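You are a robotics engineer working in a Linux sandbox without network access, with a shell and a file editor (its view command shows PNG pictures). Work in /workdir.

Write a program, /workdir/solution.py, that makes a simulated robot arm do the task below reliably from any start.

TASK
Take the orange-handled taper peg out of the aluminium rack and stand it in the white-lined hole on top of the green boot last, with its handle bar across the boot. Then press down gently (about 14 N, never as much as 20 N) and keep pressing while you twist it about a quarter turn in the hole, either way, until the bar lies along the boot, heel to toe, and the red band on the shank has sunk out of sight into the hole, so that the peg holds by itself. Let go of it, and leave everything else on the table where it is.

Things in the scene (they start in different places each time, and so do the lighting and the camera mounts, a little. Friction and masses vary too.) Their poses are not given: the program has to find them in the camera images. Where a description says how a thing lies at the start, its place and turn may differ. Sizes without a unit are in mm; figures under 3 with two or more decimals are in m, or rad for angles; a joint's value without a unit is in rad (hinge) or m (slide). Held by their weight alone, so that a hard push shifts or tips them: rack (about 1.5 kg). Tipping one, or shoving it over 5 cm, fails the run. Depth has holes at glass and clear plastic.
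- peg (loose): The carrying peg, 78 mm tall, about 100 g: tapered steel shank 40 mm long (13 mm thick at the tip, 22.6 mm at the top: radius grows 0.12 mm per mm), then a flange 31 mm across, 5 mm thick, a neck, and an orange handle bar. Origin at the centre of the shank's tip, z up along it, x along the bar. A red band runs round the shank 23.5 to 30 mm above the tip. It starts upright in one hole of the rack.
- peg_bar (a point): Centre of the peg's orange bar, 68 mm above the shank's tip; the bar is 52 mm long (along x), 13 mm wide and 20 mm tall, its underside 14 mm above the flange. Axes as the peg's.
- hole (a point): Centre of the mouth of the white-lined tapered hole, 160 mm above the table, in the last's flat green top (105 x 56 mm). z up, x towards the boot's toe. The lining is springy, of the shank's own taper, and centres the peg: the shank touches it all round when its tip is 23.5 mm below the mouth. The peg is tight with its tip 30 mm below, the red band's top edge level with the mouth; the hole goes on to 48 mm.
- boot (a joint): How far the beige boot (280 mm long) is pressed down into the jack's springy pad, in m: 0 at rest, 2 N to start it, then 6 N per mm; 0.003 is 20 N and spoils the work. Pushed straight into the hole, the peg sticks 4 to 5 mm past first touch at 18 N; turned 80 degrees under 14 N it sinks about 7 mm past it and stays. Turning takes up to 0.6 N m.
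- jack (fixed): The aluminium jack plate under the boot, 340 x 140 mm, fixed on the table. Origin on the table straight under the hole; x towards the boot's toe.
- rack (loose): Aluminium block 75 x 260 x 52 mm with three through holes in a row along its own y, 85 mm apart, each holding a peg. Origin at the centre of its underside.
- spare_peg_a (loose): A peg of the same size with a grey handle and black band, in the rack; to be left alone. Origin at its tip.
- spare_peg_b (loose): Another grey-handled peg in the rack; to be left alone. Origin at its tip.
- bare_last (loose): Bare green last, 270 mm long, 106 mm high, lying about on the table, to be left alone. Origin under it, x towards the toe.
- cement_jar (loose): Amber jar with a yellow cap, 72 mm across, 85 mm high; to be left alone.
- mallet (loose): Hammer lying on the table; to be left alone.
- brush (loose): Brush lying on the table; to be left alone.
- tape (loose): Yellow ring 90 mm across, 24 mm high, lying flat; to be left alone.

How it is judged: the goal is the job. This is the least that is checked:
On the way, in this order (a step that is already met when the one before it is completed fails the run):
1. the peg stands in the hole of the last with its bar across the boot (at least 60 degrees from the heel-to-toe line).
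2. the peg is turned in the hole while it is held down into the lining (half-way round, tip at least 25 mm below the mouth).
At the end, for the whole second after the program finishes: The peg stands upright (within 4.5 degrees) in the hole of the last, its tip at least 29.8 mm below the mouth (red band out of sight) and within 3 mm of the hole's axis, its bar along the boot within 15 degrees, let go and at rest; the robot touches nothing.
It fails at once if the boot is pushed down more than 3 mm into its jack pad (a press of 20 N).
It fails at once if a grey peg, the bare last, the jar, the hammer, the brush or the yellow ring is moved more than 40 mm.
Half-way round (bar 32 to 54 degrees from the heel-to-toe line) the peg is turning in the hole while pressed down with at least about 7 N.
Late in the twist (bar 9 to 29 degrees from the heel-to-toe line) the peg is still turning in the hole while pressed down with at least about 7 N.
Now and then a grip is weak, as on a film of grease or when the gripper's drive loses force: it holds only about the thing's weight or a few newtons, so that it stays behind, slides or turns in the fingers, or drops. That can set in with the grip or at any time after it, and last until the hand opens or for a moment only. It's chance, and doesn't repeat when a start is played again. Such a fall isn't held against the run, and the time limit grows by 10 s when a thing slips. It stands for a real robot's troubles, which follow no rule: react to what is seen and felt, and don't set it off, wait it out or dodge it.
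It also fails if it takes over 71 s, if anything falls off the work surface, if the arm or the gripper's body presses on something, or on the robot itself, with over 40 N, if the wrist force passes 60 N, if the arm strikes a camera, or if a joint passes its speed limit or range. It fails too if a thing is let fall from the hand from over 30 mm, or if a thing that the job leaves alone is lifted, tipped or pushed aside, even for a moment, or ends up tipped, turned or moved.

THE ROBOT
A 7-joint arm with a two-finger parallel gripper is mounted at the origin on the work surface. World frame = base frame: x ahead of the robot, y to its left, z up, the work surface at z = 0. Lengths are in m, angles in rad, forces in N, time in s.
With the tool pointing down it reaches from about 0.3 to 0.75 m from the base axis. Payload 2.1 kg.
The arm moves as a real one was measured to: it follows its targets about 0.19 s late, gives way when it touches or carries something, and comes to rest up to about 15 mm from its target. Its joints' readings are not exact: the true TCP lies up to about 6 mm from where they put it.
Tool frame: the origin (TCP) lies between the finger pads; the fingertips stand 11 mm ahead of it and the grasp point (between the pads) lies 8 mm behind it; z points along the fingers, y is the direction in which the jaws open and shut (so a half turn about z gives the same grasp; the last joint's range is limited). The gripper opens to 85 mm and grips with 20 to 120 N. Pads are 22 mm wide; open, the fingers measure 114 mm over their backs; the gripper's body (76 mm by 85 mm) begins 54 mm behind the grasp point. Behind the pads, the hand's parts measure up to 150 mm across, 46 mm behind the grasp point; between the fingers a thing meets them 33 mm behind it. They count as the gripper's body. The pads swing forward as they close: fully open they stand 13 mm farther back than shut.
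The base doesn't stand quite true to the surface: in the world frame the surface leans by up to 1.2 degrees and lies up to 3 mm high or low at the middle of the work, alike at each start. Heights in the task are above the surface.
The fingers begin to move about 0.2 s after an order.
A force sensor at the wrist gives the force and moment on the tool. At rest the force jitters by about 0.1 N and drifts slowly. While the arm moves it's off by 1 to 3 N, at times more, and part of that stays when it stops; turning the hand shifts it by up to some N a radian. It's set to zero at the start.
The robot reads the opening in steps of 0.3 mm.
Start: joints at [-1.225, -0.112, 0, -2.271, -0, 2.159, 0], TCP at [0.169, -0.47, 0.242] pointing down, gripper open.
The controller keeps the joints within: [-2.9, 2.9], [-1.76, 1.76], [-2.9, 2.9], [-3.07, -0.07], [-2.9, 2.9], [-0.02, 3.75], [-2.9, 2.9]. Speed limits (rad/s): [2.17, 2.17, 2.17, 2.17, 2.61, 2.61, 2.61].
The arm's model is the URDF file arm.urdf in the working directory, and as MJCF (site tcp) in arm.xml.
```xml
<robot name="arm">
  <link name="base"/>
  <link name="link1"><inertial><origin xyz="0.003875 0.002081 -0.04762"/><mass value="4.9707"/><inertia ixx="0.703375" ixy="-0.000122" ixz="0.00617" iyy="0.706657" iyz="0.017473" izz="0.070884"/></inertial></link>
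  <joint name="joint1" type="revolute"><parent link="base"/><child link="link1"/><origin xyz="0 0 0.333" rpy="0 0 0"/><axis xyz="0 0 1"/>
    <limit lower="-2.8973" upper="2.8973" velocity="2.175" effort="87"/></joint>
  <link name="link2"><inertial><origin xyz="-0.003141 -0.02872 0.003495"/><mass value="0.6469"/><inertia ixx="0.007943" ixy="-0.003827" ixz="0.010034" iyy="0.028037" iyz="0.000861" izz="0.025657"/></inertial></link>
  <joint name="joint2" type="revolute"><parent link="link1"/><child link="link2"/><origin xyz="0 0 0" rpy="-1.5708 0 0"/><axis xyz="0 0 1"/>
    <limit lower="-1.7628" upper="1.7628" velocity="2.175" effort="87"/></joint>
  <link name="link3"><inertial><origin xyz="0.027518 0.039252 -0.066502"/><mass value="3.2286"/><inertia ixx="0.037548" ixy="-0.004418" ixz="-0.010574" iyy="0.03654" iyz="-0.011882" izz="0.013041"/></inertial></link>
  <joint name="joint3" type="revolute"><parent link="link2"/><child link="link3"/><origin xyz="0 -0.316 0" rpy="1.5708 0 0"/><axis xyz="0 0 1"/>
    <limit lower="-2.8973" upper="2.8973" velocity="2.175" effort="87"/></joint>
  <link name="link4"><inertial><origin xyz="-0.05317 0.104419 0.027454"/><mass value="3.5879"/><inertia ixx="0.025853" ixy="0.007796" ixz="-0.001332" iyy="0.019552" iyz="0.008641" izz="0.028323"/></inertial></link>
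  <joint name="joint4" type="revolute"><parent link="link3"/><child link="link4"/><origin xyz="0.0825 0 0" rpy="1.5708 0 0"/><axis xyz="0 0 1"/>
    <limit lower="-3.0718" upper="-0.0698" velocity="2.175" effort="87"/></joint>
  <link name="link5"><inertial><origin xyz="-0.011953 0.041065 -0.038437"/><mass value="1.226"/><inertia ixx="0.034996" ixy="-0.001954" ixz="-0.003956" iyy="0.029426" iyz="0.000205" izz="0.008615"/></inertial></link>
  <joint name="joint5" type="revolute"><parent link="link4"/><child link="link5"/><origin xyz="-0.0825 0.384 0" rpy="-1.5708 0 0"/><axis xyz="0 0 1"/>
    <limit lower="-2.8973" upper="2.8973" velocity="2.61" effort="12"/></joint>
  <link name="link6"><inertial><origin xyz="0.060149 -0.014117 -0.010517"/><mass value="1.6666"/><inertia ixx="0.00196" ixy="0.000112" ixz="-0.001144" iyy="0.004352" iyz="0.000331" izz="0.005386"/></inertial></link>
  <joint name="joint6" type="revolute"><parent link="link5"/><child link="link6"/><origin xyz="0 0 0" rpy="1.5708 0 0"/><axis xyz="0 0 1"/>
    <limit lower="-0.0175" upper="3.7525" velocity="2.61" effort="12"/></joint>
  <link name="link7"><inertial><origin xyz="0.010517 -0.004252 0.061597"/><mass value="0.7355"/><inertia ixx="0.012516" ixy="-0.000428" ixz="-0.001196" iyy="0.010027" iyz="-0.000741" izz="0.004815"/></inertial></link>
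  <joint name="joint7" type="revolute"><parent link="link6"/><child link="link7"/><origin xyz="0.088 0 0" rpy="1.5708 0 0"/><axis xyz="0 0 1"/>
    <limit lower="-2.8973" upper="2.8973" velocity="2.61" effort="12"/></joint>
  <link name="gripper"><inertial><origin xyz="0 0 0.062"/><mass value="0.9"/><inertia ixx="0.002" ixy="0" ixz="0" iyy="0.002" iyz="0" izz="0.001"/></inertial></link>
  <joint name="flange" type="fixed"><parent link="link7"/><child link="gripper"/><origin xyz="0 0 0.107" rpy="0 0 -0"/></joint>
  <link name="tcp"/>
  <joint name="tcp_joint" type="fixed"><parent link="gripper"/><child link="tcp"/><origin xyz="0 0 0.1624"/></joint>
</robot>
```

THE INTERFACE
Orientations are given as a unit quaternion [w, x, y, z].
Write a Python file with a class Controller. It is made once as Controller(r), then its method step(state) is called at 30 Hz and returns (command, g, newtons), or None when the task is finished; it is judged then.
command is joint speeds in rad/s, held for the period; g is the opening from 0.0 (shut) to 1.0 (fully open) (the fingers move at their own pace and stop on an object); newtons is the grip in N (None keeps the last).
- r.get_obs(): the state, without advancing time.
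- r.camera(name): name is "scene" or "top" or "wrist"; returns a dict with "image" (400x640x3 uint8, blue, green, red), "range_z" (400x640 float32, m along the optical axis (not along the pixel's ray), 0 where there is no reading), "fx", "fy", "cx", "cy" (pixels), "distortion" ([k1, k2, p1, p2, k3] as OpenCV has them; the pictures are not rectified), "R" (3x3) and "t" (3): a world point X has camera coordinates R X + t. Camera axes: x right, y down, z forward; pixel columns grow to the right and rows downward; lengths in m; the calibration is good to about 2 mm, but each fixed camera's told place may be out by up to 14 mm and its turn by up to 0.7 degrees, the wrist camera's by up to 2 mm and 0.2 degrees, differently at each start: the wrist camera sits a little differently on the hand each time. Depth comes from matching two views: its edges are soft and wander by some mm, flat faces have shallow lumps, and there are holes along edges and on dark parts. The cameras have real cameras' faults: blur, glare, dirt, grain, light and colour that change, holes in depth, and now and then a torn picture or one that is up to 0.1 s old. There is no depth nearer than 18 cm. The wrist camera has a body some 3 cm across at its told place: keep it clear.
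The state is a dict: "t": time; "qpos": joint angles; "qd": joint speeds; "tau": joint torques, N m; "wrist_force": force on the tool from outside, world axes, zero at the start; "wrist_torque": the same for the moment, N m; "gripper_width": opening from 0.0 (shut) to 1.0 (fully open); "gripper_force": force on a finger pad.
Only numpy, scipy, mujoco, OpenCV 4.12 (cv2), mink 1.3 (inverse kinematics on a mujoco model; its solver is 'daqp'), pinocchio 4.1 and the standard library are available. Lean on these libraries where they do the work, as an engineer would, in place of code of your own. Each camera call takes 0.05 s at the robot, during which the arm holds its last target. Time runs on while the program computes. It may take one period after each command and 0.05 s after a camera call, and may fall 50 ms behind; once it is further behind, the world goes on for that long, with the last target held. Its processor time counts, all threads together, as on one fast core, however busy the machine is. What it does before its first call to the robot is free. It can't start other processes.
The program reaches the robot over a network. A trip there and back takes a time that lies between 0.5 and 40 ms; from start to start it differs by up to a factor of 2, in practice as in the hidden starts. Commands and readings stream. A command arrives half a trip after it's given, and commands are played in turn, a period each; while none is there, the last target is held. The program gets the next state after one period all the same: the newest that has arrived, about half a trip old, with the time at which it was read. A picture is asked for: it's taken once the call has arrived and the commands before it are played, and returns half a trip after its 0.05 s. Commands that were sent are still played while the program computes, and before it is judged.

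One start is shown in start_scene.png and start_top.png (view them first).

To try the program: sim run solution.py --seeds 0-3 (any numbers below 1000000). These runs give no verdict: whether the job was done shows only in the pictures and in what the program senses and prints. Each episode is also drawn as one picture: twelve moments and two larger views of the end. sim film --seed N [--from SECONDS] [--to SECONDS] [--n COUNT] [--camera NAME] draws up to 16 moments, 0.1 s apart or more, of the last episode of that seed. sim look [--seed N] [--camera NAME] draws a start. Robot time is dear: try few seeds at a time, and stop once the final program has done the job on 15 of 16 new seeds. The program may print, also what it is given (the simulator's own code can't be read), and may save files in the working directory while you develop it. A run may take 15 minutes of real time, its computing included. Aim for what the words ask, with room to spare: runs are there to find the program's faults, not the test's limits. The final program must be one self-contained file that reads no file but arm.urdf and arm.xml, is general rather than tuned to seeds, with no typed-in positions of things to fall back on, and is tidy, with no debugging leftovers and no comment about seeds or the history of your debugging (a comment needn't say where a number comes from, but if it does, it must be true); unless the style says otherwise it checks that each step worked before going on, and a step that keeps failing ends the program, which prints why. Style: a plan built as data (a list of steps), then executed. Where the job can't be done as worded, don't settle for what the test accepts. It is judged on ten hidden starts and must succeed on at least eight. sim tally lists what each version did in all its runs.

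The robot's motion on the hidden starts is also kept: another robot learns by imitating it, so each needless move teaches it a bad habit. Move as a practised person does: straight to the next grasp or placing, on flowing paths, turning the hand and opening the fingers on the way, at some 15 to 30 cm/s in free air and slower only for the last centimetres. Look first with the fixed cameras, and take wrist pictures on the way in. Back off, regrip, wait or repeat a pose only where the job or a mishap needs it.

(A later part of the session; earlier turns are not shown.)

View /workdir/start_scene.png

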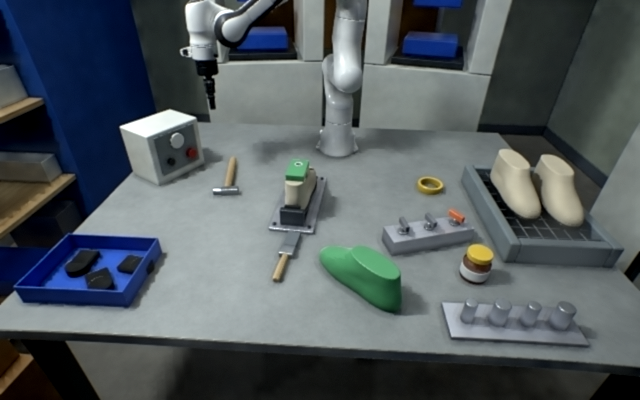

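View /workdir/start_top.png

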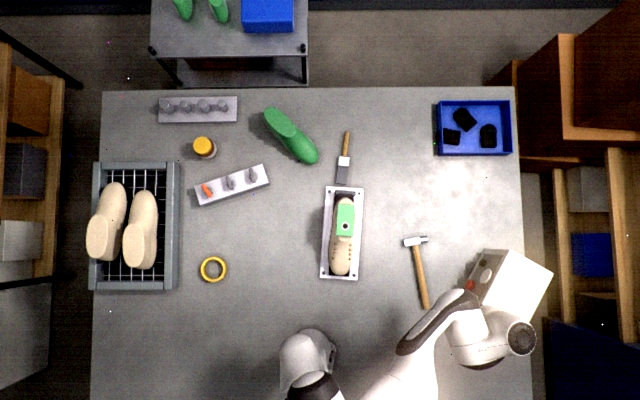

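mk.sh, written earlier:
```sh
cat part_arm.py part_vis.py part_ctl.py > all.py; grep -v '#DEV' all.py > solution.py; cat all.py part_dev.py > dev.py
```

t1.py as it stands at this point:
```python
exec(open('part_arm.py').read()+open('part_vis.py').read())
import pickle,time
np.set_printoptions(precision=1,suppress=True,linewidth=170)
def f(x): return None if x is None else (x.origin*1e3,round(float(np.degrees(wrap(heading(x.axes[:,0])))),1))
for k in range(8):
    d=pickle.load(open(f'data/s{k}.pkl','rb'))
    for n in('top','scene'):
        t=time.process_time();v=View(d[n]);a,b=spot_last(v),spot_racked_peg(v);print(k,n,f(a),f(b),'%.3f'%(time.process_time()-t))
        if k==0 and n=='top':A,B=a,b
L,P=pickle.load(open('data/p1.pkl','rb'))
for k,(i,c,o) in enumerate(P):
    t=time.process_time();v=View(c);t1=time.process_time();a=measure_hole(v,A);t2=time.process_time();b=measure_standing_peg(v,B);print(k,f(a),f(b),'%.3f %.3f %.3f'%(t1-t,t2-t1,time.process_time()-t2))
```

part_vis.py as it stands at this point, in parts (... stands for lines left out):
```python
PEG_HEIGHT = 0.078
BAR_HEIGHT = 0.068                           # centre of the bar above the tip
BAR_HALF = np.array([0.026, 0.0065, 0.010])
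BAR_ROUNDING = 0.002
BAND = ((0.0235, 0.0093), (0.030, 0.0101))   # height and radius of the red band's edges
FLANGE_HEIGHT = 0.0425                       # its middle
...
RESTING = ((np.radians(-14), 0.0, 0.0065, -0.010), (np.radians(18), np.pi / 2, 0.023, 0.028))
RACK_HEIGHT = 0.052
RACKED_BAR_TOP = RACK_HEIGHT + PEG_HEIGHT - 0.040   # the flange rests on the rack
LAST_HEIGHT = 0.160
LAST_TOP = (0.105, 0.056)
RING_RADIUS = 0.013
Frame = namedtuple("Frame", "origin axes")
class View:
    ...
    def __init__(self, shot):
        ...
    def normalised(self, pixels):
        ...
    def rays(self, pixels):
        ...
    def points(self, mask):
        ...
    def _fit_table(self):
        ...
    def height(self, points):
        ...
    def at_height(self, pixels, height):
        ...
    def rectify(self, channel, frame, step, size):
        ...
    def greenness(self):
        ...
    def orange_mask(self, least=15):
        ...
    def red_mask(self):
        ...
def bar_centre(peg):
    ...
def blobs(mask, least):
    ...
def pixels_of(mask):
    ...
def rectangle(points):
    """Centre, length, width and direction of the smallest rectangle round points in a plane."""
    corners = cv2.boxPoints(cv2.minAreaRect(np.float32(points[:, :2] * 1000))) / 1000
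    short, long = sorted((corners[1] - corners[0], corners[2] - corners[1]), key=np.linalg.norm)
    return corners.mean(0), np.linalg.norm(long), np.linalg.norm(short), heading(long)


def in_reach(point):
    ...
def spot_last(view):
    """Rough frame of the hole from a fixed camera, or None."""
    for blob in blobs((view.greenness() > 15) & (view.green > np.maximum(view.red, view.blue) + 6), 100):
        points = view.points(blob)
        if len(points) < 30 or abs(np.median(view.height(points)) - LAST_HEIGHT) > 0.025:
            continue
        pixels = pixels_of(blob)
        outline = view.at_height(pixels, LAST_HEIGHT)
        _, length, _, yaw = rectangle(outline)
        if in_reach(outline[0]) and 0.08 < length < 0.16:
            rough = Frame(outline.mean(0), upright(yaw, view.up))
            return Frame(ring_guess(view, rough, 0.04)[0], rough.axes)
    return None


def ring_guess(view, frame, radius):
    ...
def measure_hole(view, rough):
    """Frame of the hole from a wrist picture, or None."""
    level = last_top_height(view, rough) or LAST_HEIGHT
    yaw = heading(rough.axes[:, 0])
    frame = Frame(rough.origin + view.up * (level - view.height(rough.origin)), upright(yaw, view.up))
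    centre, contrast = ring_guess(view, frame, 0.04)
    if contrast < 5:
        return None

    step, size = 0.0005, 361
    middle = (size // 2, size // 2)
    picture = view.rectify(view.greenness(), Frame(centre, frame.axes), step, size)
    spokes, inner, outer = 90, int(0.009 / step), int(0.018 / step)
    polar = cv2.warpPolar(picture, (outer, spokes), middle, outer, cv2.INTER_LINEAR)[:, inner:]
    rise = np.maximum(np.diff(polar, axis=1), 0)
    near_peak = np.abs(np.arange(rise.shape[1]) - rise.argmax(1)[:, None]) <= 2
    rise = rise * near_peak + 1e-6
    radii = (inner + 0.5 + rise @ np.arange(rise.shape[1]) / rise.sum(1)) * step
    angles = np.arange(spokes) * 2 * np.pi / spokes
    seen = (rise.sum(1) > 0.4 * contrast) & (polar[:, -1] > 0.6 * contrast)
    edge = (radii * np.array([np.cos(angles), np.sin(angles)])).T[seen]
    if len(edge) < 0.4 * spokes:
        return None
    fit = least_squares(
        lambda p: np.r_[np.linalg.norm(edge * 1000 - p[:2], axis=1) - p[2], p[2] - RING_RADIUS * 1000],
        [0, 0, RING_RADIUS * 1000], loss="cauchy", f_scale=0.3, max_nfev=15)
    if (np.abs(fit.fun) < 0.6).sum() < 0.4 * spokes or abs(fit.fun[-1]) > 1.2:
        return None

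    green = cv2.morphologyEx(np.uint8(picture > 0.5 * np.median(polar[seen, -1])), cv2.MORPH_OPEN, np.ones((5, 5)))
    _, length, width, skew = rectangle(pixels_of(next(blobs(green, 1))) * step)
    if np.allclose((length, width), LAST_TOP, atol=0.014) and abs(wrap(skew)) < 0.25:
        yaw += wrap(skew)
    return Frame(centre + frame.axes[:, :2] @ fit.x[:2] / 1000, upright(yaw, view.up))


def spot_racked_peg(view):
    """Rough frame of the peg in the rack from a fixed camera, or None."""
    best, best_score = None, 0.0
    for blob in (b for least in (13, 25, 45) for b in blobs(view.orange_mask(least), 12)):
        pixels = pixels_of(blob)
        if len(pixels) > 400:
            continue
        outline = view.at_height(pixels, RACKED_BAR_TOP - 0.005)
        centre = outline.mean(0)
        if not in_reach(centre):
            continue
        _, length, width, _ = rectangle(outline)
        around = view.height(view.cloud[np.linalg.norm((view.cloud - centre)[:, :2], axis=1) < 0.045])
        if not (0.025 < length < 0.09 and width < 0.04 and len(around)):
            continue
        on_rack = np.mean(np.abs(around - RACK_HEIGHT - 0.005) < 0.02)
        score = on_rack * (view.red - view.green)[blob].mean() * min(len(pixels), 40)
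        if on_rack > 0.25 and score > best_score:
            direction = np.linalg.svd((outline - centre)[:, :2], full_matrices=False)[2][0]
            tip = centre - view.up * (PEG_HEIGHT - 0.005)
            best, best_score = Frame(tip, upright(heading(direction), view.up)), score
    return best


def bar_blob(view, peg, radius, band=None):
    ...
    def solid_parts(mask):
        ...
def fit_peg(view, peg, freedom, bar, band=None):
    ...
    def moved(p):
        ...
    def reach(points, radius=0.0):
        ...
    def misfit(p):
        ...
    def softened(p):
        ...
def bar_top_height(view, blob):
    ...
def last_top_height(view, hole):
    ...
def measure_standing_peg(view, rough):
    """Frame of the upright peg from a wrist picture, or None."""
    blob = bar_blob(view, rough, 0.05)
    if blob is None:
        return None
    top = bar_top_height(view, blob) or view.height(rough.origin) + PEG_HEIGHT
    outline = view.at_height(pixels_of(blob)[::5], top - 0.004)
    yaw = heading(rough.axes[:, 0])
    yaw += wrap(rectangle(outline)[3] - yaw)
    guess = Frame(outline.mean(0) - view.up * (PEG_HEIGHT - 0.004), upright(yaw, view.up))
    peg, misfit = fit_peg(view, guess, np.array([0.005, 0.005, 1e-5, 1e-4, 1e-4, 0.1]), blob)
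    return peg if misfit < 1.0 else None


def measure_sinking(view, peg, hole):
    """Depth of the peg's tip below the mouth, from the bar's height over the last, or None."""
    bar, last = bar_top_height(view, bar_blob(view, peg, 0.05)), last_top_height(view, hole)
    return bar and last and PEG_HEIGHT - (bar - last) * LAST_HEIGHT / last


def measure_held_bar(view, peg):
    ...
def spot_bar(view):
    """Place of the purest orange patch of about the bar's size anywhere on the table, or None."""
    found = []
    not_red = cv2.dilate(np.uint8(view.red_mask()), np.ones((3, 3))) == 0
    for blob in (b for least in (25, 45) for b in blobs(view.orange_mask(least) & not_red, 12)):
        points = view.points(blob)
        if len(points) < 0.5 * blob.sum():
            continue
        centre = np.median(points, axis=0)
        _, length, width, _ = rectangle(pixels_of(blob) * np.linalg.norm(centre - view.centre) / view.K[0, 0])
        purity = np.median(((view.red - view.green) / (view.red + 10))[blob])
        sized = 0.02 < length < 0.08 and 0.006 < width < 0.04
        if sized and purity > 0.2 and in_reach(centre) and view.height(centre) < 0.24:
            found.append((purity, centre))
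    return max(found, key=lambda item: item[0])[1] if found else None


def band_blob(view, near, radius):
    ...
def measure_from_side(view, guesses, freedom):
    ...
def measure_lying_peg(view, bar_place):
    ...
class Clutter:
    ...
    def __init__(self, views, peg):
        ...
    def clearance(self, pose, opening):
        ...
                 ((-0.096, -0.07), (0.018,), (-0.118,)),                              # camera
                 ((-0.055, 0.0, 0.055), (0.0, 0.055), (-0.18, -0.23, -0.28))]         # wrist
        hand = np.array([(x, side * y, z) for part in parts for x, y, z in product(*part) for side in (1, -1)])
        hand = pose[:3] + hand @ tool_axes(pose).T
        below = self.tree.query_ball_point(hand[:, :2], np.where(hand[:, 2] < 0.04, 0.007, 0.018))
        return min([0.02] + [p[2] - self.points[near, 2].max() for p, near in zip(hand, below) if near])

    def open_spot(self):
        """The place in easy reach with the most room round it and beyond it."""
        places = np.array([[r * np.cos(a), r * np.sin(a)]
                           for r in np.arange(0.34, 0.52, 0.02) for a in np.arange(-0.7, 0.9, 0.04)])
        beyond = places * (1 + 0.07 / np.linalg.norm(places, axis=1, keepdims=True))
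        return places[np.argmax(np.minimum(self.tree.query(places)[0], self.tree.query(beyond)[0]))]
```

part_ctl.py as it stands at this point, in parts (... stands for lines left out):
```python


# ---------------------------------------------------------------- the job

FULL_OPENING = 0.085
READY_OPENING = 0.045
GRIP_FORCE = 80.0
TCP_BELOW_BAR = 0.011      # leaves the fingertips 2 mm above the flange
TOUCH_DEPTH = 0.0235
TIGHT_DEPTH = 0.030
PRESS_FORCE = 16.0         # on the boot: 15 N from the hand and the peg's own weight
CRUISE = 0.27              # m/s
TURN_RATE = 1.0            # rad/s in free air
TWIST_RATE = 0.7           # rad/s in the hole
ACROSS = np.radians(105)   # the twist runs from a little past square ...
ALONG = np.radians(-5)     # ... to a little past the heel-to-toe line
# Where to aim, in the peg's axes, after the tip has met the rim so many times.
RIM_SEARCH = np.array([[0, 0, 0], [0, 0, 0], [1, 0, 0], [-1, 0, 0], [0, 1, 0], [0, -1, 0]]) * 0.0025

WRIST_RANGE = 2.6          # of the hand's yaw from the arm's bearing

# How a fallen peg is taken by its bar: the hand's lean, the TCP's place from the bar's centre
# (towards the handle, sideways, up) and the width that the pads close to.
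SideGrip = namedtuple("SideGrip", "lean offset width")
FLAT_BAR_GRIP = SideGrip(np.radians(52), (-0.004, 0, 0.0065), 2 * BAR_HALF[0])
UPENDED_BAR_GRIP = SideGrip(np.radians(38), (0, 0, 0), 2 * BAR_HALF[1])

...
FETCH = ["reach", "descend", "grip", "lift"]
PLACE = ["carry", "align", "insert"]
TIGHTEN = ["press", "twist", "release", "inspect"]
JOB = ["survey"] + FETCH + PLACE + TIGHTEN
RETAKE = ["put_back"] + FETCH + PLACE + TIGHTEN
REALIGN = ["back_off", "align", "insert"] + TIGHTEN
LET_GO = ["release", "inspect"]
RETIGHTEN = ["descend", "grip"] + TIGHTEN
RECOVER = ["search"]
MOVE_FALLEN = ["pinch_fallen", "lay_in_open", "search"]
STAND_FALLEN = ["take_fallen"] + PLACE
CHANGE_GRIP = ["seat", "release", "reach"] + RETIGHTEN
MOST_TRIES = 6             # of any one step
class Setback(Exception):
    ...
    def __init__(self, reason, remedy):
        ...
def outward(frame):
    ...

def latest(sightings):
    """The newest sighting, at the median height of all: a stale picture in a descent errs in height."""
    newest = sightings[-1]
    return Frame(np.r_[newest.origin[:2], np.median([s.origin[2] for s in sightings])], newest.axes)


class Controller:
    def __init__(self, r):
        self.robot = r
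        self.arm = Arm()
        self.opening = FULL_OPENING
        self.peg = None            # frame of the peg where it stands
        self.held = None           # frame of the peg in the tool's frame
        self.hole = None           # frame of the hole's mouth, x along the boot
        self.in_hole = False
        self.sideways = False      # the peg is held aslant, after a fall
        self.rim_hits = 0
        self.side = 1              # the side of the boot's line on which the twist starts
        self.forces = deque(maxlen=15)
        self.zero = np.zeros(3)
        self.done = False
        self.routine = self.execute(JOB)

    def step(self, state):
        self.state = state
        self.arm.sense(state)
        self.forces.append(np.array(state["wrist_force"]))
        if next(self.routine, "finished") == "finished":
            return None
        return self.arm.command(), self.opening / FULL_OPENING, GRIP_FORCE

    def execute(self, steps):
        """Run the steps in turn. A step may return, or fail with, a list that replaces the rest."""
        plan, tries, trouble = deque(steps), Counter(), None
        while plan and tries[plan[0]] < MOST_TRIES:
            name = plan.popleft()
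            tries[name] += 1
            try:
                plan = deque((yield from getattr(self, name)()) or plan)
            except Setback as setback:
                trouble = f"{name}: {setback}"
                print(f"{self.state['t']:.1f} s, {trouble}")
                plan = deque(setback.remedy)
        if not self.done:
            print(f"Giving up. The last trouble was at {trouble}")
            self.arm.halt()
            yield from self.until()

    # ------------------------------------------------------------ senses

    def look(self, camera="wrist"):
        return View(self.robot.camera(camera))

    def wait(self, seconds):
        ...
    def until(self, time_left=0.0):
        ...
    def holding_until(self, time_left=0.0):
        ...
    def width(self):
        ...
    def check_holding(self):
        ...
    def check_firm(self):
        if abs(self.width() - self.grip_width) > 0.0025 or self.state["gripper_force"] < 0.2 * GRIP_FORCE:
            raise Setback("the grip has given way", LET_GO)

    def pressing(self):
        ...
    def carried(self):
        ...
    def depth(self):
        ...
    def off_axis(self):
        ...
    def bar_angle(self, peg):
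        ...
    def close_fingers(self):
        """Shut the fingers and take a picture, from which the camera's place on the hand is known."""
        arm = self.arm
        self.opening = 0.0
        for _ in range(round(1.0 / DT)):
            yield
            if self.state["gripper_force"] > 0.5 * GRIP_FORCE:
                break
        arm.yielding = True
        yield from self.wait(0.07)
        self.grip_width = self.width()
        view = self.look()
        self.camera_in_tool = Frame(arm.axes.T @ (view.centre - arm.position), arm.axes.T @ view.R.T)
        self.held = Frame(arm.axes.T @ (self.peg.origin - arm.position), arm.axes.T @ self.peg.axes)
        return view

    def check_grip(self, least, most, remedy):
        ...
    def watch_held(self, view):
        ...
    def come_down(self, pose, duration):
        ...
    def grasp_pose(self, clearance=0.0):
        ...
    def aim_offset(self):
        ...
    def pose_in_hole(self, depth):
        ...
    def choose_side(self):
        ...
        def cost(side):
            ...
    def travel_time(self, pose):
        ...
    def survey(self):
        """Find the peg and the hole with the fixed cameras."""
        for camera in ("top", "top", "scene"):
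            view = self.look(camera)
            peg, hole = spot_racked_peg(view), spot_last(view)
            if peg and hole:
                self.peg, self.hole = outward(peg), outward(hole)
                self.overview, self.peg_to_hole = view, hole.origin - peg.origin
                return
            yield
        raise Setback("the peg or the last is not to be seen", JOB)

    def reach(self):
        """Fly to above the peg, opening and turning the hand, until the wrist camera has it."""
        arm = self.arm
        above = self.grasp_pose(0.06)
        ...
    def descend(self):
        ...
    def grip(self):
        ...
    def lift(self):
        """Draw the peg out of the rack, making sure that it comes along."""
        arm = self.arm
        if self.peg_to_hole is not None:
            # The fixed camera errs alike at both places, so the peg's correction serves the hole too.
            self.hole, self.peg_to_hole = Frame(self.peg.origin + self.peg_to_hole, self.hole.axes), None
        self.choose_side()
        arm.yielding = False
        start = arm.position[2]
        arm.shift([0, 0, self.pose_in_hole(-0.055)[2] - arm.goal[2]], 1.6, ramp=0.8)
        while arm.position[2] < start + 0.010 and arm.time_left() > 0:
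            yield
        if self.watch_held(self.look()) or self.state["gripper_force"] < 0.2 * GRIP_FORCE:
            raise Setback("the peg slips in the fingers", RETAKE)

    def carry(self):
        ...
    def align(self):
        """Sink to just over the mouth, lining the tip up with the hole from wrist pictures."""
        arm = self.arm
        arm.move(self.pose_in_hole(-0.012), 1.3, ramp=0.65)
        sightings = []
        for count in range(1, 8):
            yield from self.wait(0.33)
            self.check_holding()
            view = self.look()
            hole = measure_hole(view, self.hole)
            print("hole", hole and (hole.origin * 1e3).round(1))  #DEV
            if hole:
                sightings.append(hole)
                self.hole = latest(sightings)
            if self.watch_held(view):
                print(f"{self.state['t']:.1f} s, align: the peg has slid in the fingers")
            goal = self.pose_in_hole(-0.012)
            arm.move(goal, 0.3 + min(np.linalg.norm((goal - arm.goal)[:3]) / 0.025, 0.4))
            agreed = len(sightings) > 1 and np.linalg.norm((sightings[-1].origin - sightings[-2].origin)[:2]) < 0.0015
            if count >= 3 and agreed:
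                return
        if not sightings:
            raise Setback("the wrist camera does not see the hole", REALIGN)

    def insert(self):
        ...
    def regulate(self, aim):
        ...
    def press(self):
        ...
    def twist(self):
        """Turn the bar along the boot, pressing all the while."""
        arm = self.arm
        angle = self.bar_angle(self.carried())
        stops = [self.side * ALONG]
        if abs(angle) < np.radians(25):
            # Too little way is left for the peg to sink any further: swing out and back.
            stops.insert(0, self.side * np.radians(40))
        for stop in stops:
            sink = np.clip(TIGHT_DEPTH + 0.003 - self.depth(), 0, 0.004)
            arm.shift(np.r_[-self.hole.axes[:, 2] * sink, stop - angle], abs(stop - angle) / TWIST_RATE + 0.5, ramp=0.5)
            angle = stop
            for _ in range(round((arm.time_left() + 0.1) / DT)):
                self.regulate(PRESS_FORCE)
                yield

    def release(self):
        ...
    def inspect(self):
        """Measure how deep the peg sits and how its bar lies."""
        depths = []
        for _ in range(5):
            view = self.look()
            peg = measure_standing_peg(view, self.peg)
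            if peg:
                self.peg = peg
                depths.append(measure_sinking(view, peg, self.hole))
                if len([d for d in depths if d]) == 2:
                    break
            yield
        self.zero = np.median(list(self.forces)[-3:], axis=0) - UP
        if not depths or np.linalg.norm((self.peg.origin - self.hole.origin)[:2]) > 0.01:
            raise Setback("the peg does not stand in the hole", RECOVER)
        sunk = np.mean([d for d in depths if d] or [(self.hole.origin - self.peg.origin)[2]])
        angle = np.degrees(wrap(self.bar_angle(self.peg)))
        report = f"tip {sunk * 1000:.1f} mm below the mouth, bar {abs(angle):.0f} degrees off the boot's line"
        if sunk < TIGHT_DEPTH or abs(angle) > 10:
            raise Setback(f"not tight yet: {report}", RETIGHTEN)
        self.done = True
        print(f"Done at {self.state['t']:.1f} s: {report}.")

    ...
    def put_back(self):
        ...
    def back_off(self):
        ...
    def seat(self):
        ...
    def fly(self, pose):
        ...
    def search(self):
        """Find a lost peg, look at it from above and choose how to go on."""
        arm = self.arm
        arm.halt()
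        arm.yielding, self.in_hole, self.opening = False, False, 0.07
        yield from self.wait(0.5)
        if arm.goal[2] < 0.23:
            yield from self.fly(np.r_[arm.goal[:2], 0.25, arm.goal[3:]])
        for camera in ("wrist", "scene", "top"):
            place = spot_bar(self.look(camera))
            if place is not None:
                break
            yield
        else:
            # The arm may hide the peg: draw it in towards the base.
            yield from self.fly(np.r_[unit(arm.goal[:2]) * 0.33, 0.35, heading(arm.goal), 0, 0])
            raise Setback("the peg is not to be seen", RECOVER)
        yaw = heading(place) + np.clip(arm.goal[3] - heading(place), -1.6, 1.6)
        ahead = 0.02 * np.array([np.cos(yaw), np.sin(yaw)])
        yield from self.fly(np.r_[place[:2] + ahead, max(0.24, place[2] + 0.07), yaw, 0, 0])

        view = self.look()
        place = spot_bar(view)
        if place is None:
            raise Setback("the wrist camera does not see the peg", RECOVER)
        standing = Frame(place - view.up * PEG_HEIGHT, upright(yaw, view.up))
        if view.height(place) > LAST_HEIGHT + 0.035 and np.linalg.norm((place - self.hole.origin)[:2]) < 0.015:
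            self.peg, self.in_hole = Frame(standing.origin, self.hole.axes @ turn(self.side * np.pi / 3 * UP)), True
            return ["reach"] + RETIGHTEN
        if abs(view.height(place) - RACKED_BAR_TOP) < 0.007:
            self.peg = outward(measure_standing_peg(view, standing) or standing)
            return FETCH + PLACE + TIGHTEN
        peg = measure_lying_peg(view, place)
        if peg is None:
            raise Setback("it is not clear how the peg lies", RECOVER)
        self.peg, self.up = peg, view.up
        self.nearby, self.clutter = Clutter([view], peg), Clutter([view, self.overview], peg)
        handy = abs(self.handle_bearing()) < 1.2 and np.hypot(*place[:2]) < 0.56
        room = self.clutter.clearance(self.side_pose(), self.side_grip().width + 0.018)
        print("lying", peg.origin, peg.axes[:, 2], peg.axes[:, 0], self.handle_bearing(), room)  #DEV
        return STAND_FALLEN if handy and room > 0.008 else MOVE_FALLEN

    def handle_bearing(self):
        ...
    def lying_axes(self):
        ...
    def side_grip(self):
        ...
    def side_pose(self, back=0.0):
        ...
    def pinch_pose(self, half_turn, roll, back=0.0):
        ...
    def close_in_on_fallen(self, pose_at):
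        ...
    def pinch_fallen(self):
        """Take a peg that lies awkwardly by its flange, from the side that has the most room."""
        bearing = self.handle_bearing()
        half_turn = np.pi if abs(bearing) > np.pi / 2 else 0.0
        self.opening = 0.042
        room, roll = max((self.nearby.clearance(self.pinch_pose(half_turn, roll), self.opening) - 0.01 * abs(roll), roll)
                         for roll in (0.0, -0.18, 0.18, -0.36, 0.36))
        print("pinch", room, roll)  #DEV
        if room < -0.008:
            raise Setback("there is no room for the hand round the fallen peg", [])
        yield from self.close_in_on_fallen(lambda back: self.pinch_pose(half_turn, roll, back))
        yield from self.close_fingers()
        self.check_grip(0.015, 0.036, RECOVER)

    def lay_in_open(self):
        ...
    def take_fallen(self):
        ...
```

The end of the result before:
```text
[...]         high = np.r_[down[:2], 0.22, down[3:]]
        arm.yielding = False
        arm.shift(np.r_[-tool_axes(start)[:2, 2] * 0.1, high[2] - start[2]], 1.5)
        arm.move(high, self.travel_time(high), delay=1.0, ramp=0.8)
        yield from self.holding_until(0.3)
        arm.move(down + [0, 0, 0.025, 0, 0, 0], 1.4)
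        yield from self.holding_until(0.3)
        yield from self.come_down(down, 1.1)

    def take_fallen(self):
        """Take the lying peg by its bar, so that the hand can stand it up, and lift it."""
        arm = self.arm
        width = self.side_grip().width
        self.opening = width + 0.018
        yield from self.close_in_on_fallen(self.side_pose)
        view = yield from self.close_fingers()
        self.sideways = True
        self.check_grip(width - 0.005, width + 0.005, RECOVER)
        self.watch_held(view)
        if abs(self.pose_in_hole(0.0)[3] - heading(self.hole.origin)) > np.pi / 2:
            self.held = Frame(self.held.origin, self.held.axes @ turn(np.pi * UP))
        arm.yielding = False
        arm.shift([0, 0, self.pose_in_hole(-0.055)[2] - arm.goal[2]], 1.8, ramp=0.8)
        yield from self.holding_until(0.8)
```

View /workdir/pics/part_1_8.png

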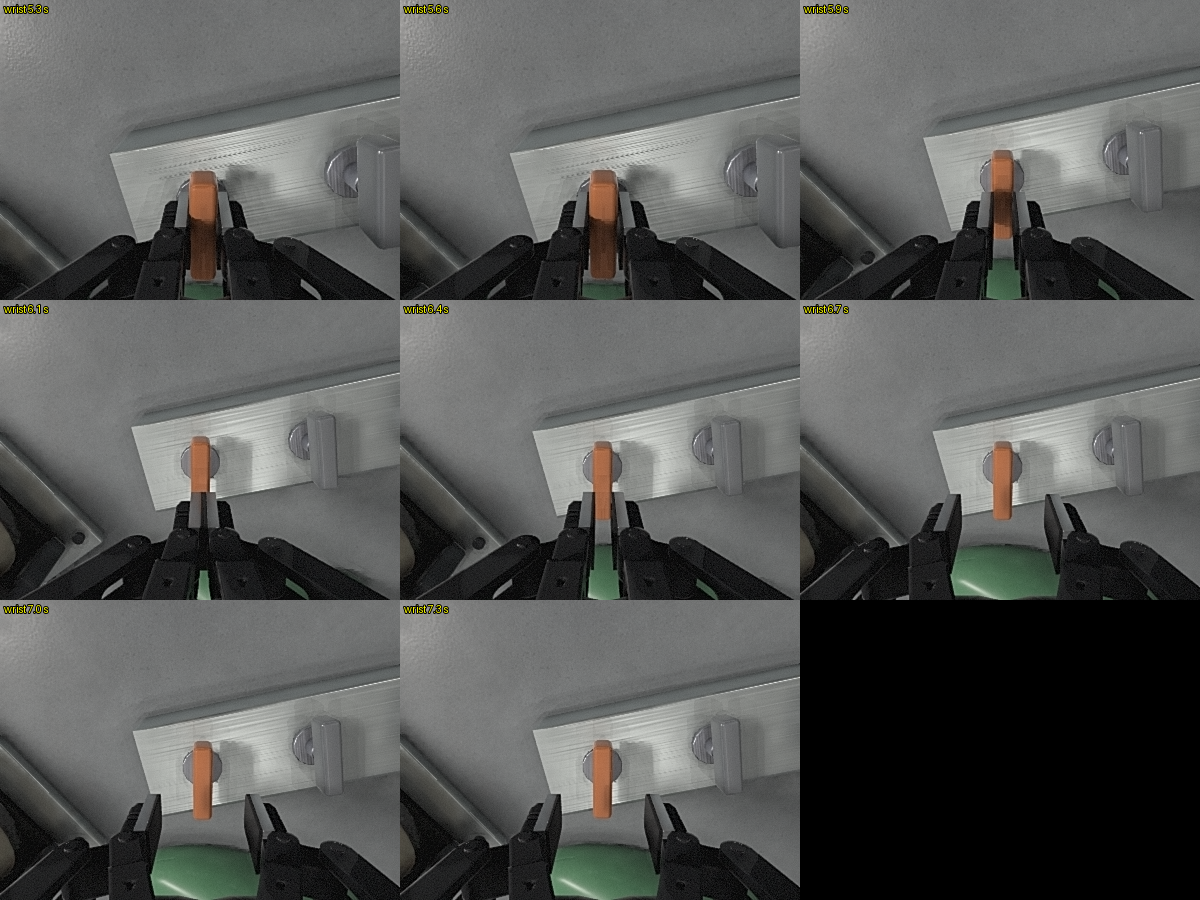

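```bash
cd /workdir; python - <<'E'
def rep(a,b):
    global s
    assert a in s,a
    s=s.replace(a,b)
def between(a,b,new):
    global s
    i=s.index(a);j=s.index(b,i) if b else len(s);s=s[:i]+new+s[j:]
s=open('part_vis.py').read()
between("    def open_spot",None,'''    def open_spots(self):
        """The places in easy reach with the most room round them, best first."""
        places = np.array([[r * np.cos(a), r * np.sin(a)]
                           for r in np.arange(0.36, 0.52, 0.04) for a in np.arange(-0.7, 0.9, 0.1)])
        return places[np.argsort(-self.tree.query(places)[0])[:8]]
''')
rep('''    bar, last = bar_top_height(view, bar_blob(view, peg, 0.05)), last_top_height(view, hole)
''','''    blob = bar_blob(view, peg, 0.05)
    if blob is None:
        return None
    bar, last = bar_top_height(view, blob), last_top_height(view, hole)
''')
rep('''    _, length, width, skew = rectangle(pixels_of(next(blobs(green, 1))) * step)
    if np.allclose((length, width), LAST_TOP, atol=0.014) and abs(wrap(skew)) < 0.25:
        yaw += wrap(skew)
''','''    top = next(blobs(green, 1000), None)
    if top is not None:
        length, width, skew = rectangle(pixels_of(top) * step)
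        if np.allclose((length, width), LAST_TOP, atol=0.014) and abs(wrap(skew)) < 0.25:
            yaw += wrap(skew)
''')
rep('"""Centre, length, width and direction','"""Length, width and direction')
rep("return corners.mean(0), np.linalg.norm(long)","return np.linalg.norm(long)")
rep("_, length, _, yaw = rectangle","length, _, yaw = rectangle")
rep("_, length, width, _ = rectangle","length, width, _ = rectangle")
rep("rectangle(outline)[3]","rectangle(outline)[2]")
rep("ring_guess(view, rough, 0.04)[0]","ring_guess(view, rough, 0.028)[0]")
rep('"""Rough frame of the hole from a fixed camera, or None."""','"""Rough frame of the hole, or None."""')
open('part_vis.py','w').write(s)

s=open('part_ctl.py').read()
rep("GRIP_FORCE = 80.0\n","GRIP_FORCE = 80.0\nWEAK_GRIP = 16.0           # pad force below which the grip counts as gone\nPEG_WEIGHT = 1.0\n")
rep("\n\nWRIST_RANGE = 2.6          # of the hand's yaw from the arm's bearing\n","\n")
rep("ACROSS = np","WRIST_RANGE = 2.6          # of the hand's yaw from the arm's bearing\nACROSS = np")
rep("0.2 * GRIP_FORCE","WEAK_GRIP")
rep("class Controller:",'''class Fallen:
    """A peg that lies on the table, and the poses in which the hand can take it."""

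    def __init__(self, peg, up):
        self.peg, self.up = peg, up
        self.level = upright(heading(peg.axes[:, 2]), up)   # x towards the handle
        self.bearing = wrap(heading(peg.axes[:, 2]) - heading(peg.origin), 2 * np.pi)   # 0: handle away from the robot
        self.grip = UPENDED_BAR_GRIP if abs(peg.axes[2, 0]) > 0.7 else FLAT_BAR_GRIP
        self.opening = self.grip.width + 0.018

    def side_pose(self, back=0.0):
        """The pads on the bar, the hand leaning out over the handle."""
        axes = self.level @ turn([0, self.grip.lean, 0]) @ FLIP
        position = bar_centre(self.peg) + self.level @ self.grip.offset - axes[:, 2] * back
        return tool_pose(position, axes, heading(position))

    def pinch_pose(self, half_turn, roll, back=0.0):
        """The pads on the flange's rim, the hand rolled about the peg."""
        axes = self.level @ turn([roll, 0, 0]) @ turn(half_turn * UP) @ FLIP
        flange = self.peg.origin + self.peg.axes[:, 2] * FLANGE_HEIGHT
        position = flange - self.level[:, 0] * 0.004 - axes[:, 2] * (0.016 * abs(roll) + back)
        return tool_pose(position, axes, heading(position))

    def room(self, clutter):
        """The hand's clearance as it takes the peg by the bar."""
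        return clutter.clearance(self.side_pose(), self.opening)

    def laid_at(self, spot, bearing):
        """The same peg, lying with its tip at another spot and its handle at another bearing."""
        swing = turn(self.up * (heading(spot) + bearing - heading(self.peg.axes[:, 2])))
        tip = np.r_[spot, self.peg.origin[2] - (spot - self.peg.origin[:2]) @ self.up[:2]]
        return Fallen(Frame(tip, swing @ self.peg.axes), self.up)


class Controller:''')
between("        self.peg = None  ","        self.routine =",'''        self.state = None
        self.overview = None       # the fixed camera's picture of the start
        self.peg = None            # frame of the peg where it stands or lies
        self.held = None           # frame of the peg in the tool's frame
        self.hole = None           # frame of the hole's mouth, x along the boot
        self.peg_to_hole = None    # as one fixed camera saw them
        self.side = 1              # the side of the boot's line on which the twist starts
        self.camera_in_tool = None
        self.grip_width = 0.0
        self.in_hole = False
        self.rim_hits = 0
        self.forces = deque(maxlen=15)
        self.zero = np.zeros(3)    # the wrist force with the peg hanging free
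        self.aims = None           # the press asked for in the last periods
        self.correction = 0.0      # of the press, by the wrist sensor
        self.fallen = None
        self.nearby = None         # clutter round a fallen peg
        self.clutter = None        # the same, and that on the rest of the table
        self.pinch = None          # half turn and roll of the hand that pinches a fallen peg
        self.sideways = False      # the peg is held aslant, after a fall
        self.done = False
''')
between("        plan, tries, trouble","            self.arm.halt()\n            yield from self.until()\n\n    # ---",'''        plan, tries, trouble = deque(steps), Counter(), ""
        while plan:
            name = plan.popleft()
            tries[name] += 1
            if tries[name] > MOST_TRIES:
                trouble = f"'{name}' was tried {MOST_TRIES} times. {trouble}"
                break
            try:
                plan = deque((yield from getattr(self, name)()) or plan)
            except Setback as setback:
                trouble = f"{name}: {setback}."
                print(f"{self.state['t']:.1f} s, {trouble}")
                plan = deque(setback.remedy)
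        if not self.done:
            print(f"Giving up: {trouble}")
''')
rep("------ senses","------ sensing and waiting")
rep('''        self.opening = 0.0
        for _ in range(round(1.0 / DT)):
            yield
            if self.state["gripper_force"] > 0.5 * GRIP_FORCE:
                break
''','''        self.opening = 0.0
        yield from self.wait(0.27)
        self.zero = np.median(list(self.forces)[-5:], axis=0) - UP * PEG_WEIGHT
        for _ in range(round(0.7 / DT)):
            yield
            if self.state["gripper_force"] > 0.5 * GRIP_FORCE:
                break
''')
rep("        self.zero = np.median(list(self.forces)[-3:], axis=0) - UP\n","")
rep("[:2]) > 0.01:","[:2]) > 0.015:")
between('''        for camera in ("top", "top", "scene"):''',"    def reach",'''        for camera in ("top", "top", "scene"):
            view = self.look(camera)
            self.overview = self.overview or view
            peg, hole = spot_racked_peg(view), spot_last(view)
            if peg and hole and not (self.peg or self.hole):
                self.peg_to_hole = hole.origin - peg.origin
            self.peg = self.peg or (peg and outward(peg))
            self.hole = self.hole or (hole and outward(hole))
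            if self.peg and self.hole:
                return
            yield
        raise Setback("the peg or the last is not to be seen", JOB)

''')
rep('''            yield
        if self.watch_held(self.look()) or self.state["gripper_force"] < WEAK_GRIP:
            raise''','''            yield
            if self.state["gripper_force"] < WEAK_GRIP:
                raise Setback("the grip has given way", RETAKE)
        if self.watch_held(self.look()):
            raise''')
rep('''        if not sightings:
            raise Setback("the wrist camera does not see the hole"''','''        if not sightings:
            self.hole = outward(spot_last(view) or self.hole)
            raise Setback("the wrist camera does not see the hole"''')
rep('''            arm.shift(np.r_[-self.hole.axes[:, 2] * sink, stop - angle], abs(stop - angle) / TWIST_RATE + 0.5, ramp=0.5)
''','''            duration = abs(stop - angle) / TWIST_RATE + 0.5
            arm.shift(np.r_[-self.hole.axes[:, 2] * sink, stop - angle], duration, ramp=0.5)
''')
between("        depths = []\n","        angle = np.degrees(wrap",'''        seen, depths = False, []
        for _ in range(5):
            view = self.look()
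            peg = measure_standing_peg(view, self.peg)
            if peg:
                seen, self.peg = True, peg
                depths += filter(None, [measure_sinking(view, peg, self.hole)])
            if len(depths) == 2:
                break
            yield
        if not seen or np.linalg.norm((self.peg.origin - self.hole.origin)[:2]) > 0.015:
            raise Setback("the peg does not stand in the hole", RECOVER)
        sunk = np.mean(depths) if depths else (self.hole.origin - self.peg.origin)[2]
''')
between("        self.peg, self.up = peg, view.up",None,'''        moved_already = self.pinch is not None
        self.peg, self.fallen, self.pinch = peg, Fallen(peg, view.up), None
        self.nearby, self.clutter = Clutter([view], peg), Clutter([view, self.overview], peg)
        handy = abs(self.fallen.bearing) < 1.2 and np.hypot(*place[:2]) < 0.58
        print("lying", peg.origin, peg.axes[:, 2], self.fallen.bearing, self.fallen.room(self.clutter))  #DEV
        if handy and self.fallen.room(self.clutter) > (-0.003 if moved_already else 0.008):
            return STAND_FALLEN
        return MOVE_FALLEN

    def close_in_on_fallen(self, pose_at):
        """Come down on the lying peg along the fingers, with a last look on the way."""
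        arm = self.arm
        near = pose_at(0.06)
        yield from self.fly(np.r_[pose_at(0.12)[:2], arm.goal[2], near[3:]])
        arm.move(near, 1.4)
        yield from self.until()
        self.peg = measure_from_side(self.look(), [self.peg], [0.004, 0.004, 0.004, 0.04, 0.04, 0.1]) or self.peg
        self.fallen = Fallen(self.peg, self.fallen.up)
        arm.move(pose_at(0.06), 0.5)
        yield from self.come_down(pose_at(0.0), 1.6)

    def pinch_fallen(self):
        """Take a peg that lies awkwardly by its flange, from the side that has the most room."""
        self.opening = 0.042
        half_turn = np.pi if abs(self.fallen.bearing) > np.pi / 2 else 0.0

        def room(roll):
            return self.nearby.clearance(self.fallen.pinch_pose(half_turn, roll), self.opening) - 0.01 * abs(roll)

        roll = max((0.0, -0.18, 0.18, -0.36, 0.36), key=room)
        if room(roll) < -0.008:
            raise Setback("there is no room for the hand round the fallen peg", [])
        self.pinch = (half_turn, roll)
        yield from self.close_in_on_fallen(lambda back: self.fallen.pinch_pose(*self.pinch, back))
        yield from self.close_fingers()
        self.check_grip(0.015, 0.036, RECOVER)

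    def lay_in_open(self):
        """Lay the pinched peg down where the hand has room to take it by the bar."""
        arm = self.arm
        bearings = (0.8, -0.8) if self.pinch[0] else (0.0, 0.4, -0.4, 0.8, -0.8)
        bearings = sorted(bearings, key=lambda bearing: abs(bearing - self.fallen.bearing))
        choices = (self.fallen.laid_at(spot, bearing) for spot in self.clutter.open_spots() for bearing in bearings)
        target = max(choices, key=lambda choice: choice.room(self.clutter))
        high, down = target.pinch_pose(*self.pinch, 0.2), target.pinch_pose(*self.pinch)
        arm.yielding = False
        arm.move(self.fallen.pinch_pose(*self.pinch, 0.2), 1.6)
        arm.move(high, self.travel_time(high), delay=0.9, ramp=0.8)
        yield from self.holding_until(0.5)
        arm.move(target.pinch_pose(*self.pinch, 0.025), 1.4)
        yield from self.holding_until(0.3)
        yield from self.come_down(down, 1.1)

    def take_fallen(self):
        """Take the lying peg by its bar, so that the hand can stand it up, and lift it."""
        arm = self.arm
        width, self.opening = self.fallen.grip.width, self.fallen.opening
        yield from self.close_in_on_fallen(lambda back: self.fallen.side_pose(back))
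        view = yield from self.close_fingers()
        self.sideways = True
        self.check_grip(width - 0.005, width + 0.005, RECOVER)
        self.watch_held(view)
        if abs(self.pose_in_hole(0.0)[3] - heading(self.hole.origin)) > np.pi / 2:
            self.held = Frame(self.held.origin, self.held.axes @ turn(np.pi * UP))
        arm.yielding = False
        arm.shift([0, 0, self.pose_in_hole(-0.055)[2] - arm.goal[2]], 1.8, ramp=0.8)
        yield from self.holding_until(0.8)
''')
open('part_ctl.py','w').write(s)
E
sh mk.sh; OMP_NUM_THREADS=1 python t1.py | head -16
(cat dev.py exp.py; echo DROP=32) > dev2.py; sim run dev2.py --seeds 8 | tee o.txt;  (cat dev.py exp.py; echo DROP=24) > dev2.py; sim run dev2.py --seeds 1
```

```text
0 top (array([ 500.2, -225.1,  159.8]), -22.4) (array([500.3, 204.5,  17.3]), -25.3) 0.040
0 scene (array([ 484. , -226.2,  171.9]), -23.6) (array([480. , 210.6,  32. ]), -22.7) 0.035
1 top (array([ 403.8, -290.2,  148. ]), 9.2) (array([414.6, 336. ,  12.6]), -20.2) 0.032
1 scene (array([ 430.1, -308.4,  153.5]), 8.3) (array([426.2, 322.9,  15. ]), -24.3) 0.029
2 top (array([ 431.1, -162.9,  166.7]), -18.3) (array([613.3, 239.4,  24.2]), -59.4) 0.036
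2 scene (array([ 422.4, -152.8,  155.6]), -16.7) (array([602.9, 249.2,  15. ]), -44.7) 0.029
3 top (array([ 427.3, -181.6,  163.6]), 1.3) (array([572.1, 179.6,  15.9]), -19.9) 0.035
3 scene (array([ 434.7, -170.2,  154.9]), 0.7) (array([579.5, 191.8,   9.1]), -18.3) 0.027
4 top (array([ 486.8, -244.1,  147.5]), 21.2) (array([655.7,  56.4,   2.5]), -24.6) 0.029
4 scene (array([ 488.8, -253.4,  172.5]), 18.9) (array([648. ,  49.5,  25.3]), -20.4) 0.033
5 top (array([ 607.5, -261.5,  151. ]), -13.7) (array([410.7, 149.6,   8.6]), -0.3) 0.027
5 scene (array([ 611.7, -267.8,  164.9]), -12.5) (array([407.8, 147. ,  20.6]), 1.2) 0.026
6 top (array([ 450.3, -247.9,  159.4]), -5.7) (array([462.1, 365.6,  14. ]), -8.3) 0.041
6 scene (array([ 470. , -244.9,  163.9]), -4.9) (array([472.8, 364.7,  24.2]), -12.8) 0.023
7 top (array([ 474.3, -283.3,  154.6]), -20.4) (array([485.6, 120.7,  10.8]), -20.1) 0.026
7 scene (array([ 466.3, -267.7,  166.3]), -19.0) (array([480.9, 133.7,  23.3]), -16.3) 0.021
seed 8: ran (30.18 s, 0.06 s of it while the program computed)
  peaks (forces smoothed over 0.04 s; joint_speed as a share of its limit): {'wrist_N': 5.5, 'joint_speed': 0.34}
  printed:
    peg [587.9  63.6  20.5]
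    peg [587.8  64.5  20.4]
    held -0.3 -0.1
    held 0.3 -0.1
    7.5 s, carry: the peg has left the fingers.
    side 0.88
    lying [0.48161635 0.00532827 0.01279936] [ 0.31371955 -0.89678547  0.31201901] -1.2453387222868637 -0.10798442031077812
    side 1.4
    side 2.1
    22.7 s, search: it is not clear how the peg lies.
    side 2.13
    24.2 s, search: it is not clear how the peg lies.
    side 2.18
    25.6 s, search: it is not clear how the peg lies.
    side 2.15
    27.0 s, search: it is not clear how the peg lies.
    side 2.2
    28.5 s, search: it is not clear how the peg lies.
    Giving up: 'search' was tried 6 times. search: it is not clear how the peg lies.
    log 946661
seed 8 drawn, picture: /workdir/pics/film_29_8.png
1 run
seed 1: ran (53.74 s, 0.07 s of it while the program computed)
  peaks (forces smoothed over 0.04 s; joint_speed as a share of its limit): {'wrist_N': 15.78, 'joint_speed': 0.77}
  printed:
    peg [426.8 327.4  23.5]
    peg [426.4 327.9  23.5]
    held 0.0 -0.7
    held 0.0 0.1
    7.8 s, carry: the peg has left the fingers.
    side 1.86
    lying [0.37391315 0.09325023 0.02892685] [-0.69345803 -0.69703322 -0.18237506] -2.5980278634530634 0.02
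    side 1.08
    side 1.88
    lying [0.49864703 0.14603778 0.03261053] [ 0.46751361  0.86008337 -0.20417546] 0.7880039346606171 0.02
    side 2.07
    side 1.96
    held [-42.2  -0.8  41.4] [ 0.807  0.017 -0.59 ]
    hole [ 418.6 -307.3  165.5]
    side 1.64
    held [-43.3  -0.4  39.5] [ 0.824  0.01  -0.566]
    hole [ 417.1 -307.   164.2]
    side inf
    held [-43.3  -0.4  39.5] [ 0.824  0.01  -0.566]
    hole [ 417.  -306.4  164.2]
    side inf
    held [-43.3  -0.4  39.5] [ 0.824  0.01  -0.566]
    peg [ 415.3 -309.9  140.5]
    peg [ 415.5 -310.   140.6]
    held 1.0 -0.7
    Done at 52.3 s: tip 30.4 mm below the mouth, bar 5 degrees off the boot's line.
    log 324846
seed 1 drawn, picture: /workdir/pics/film_30_1.png
1 run
```

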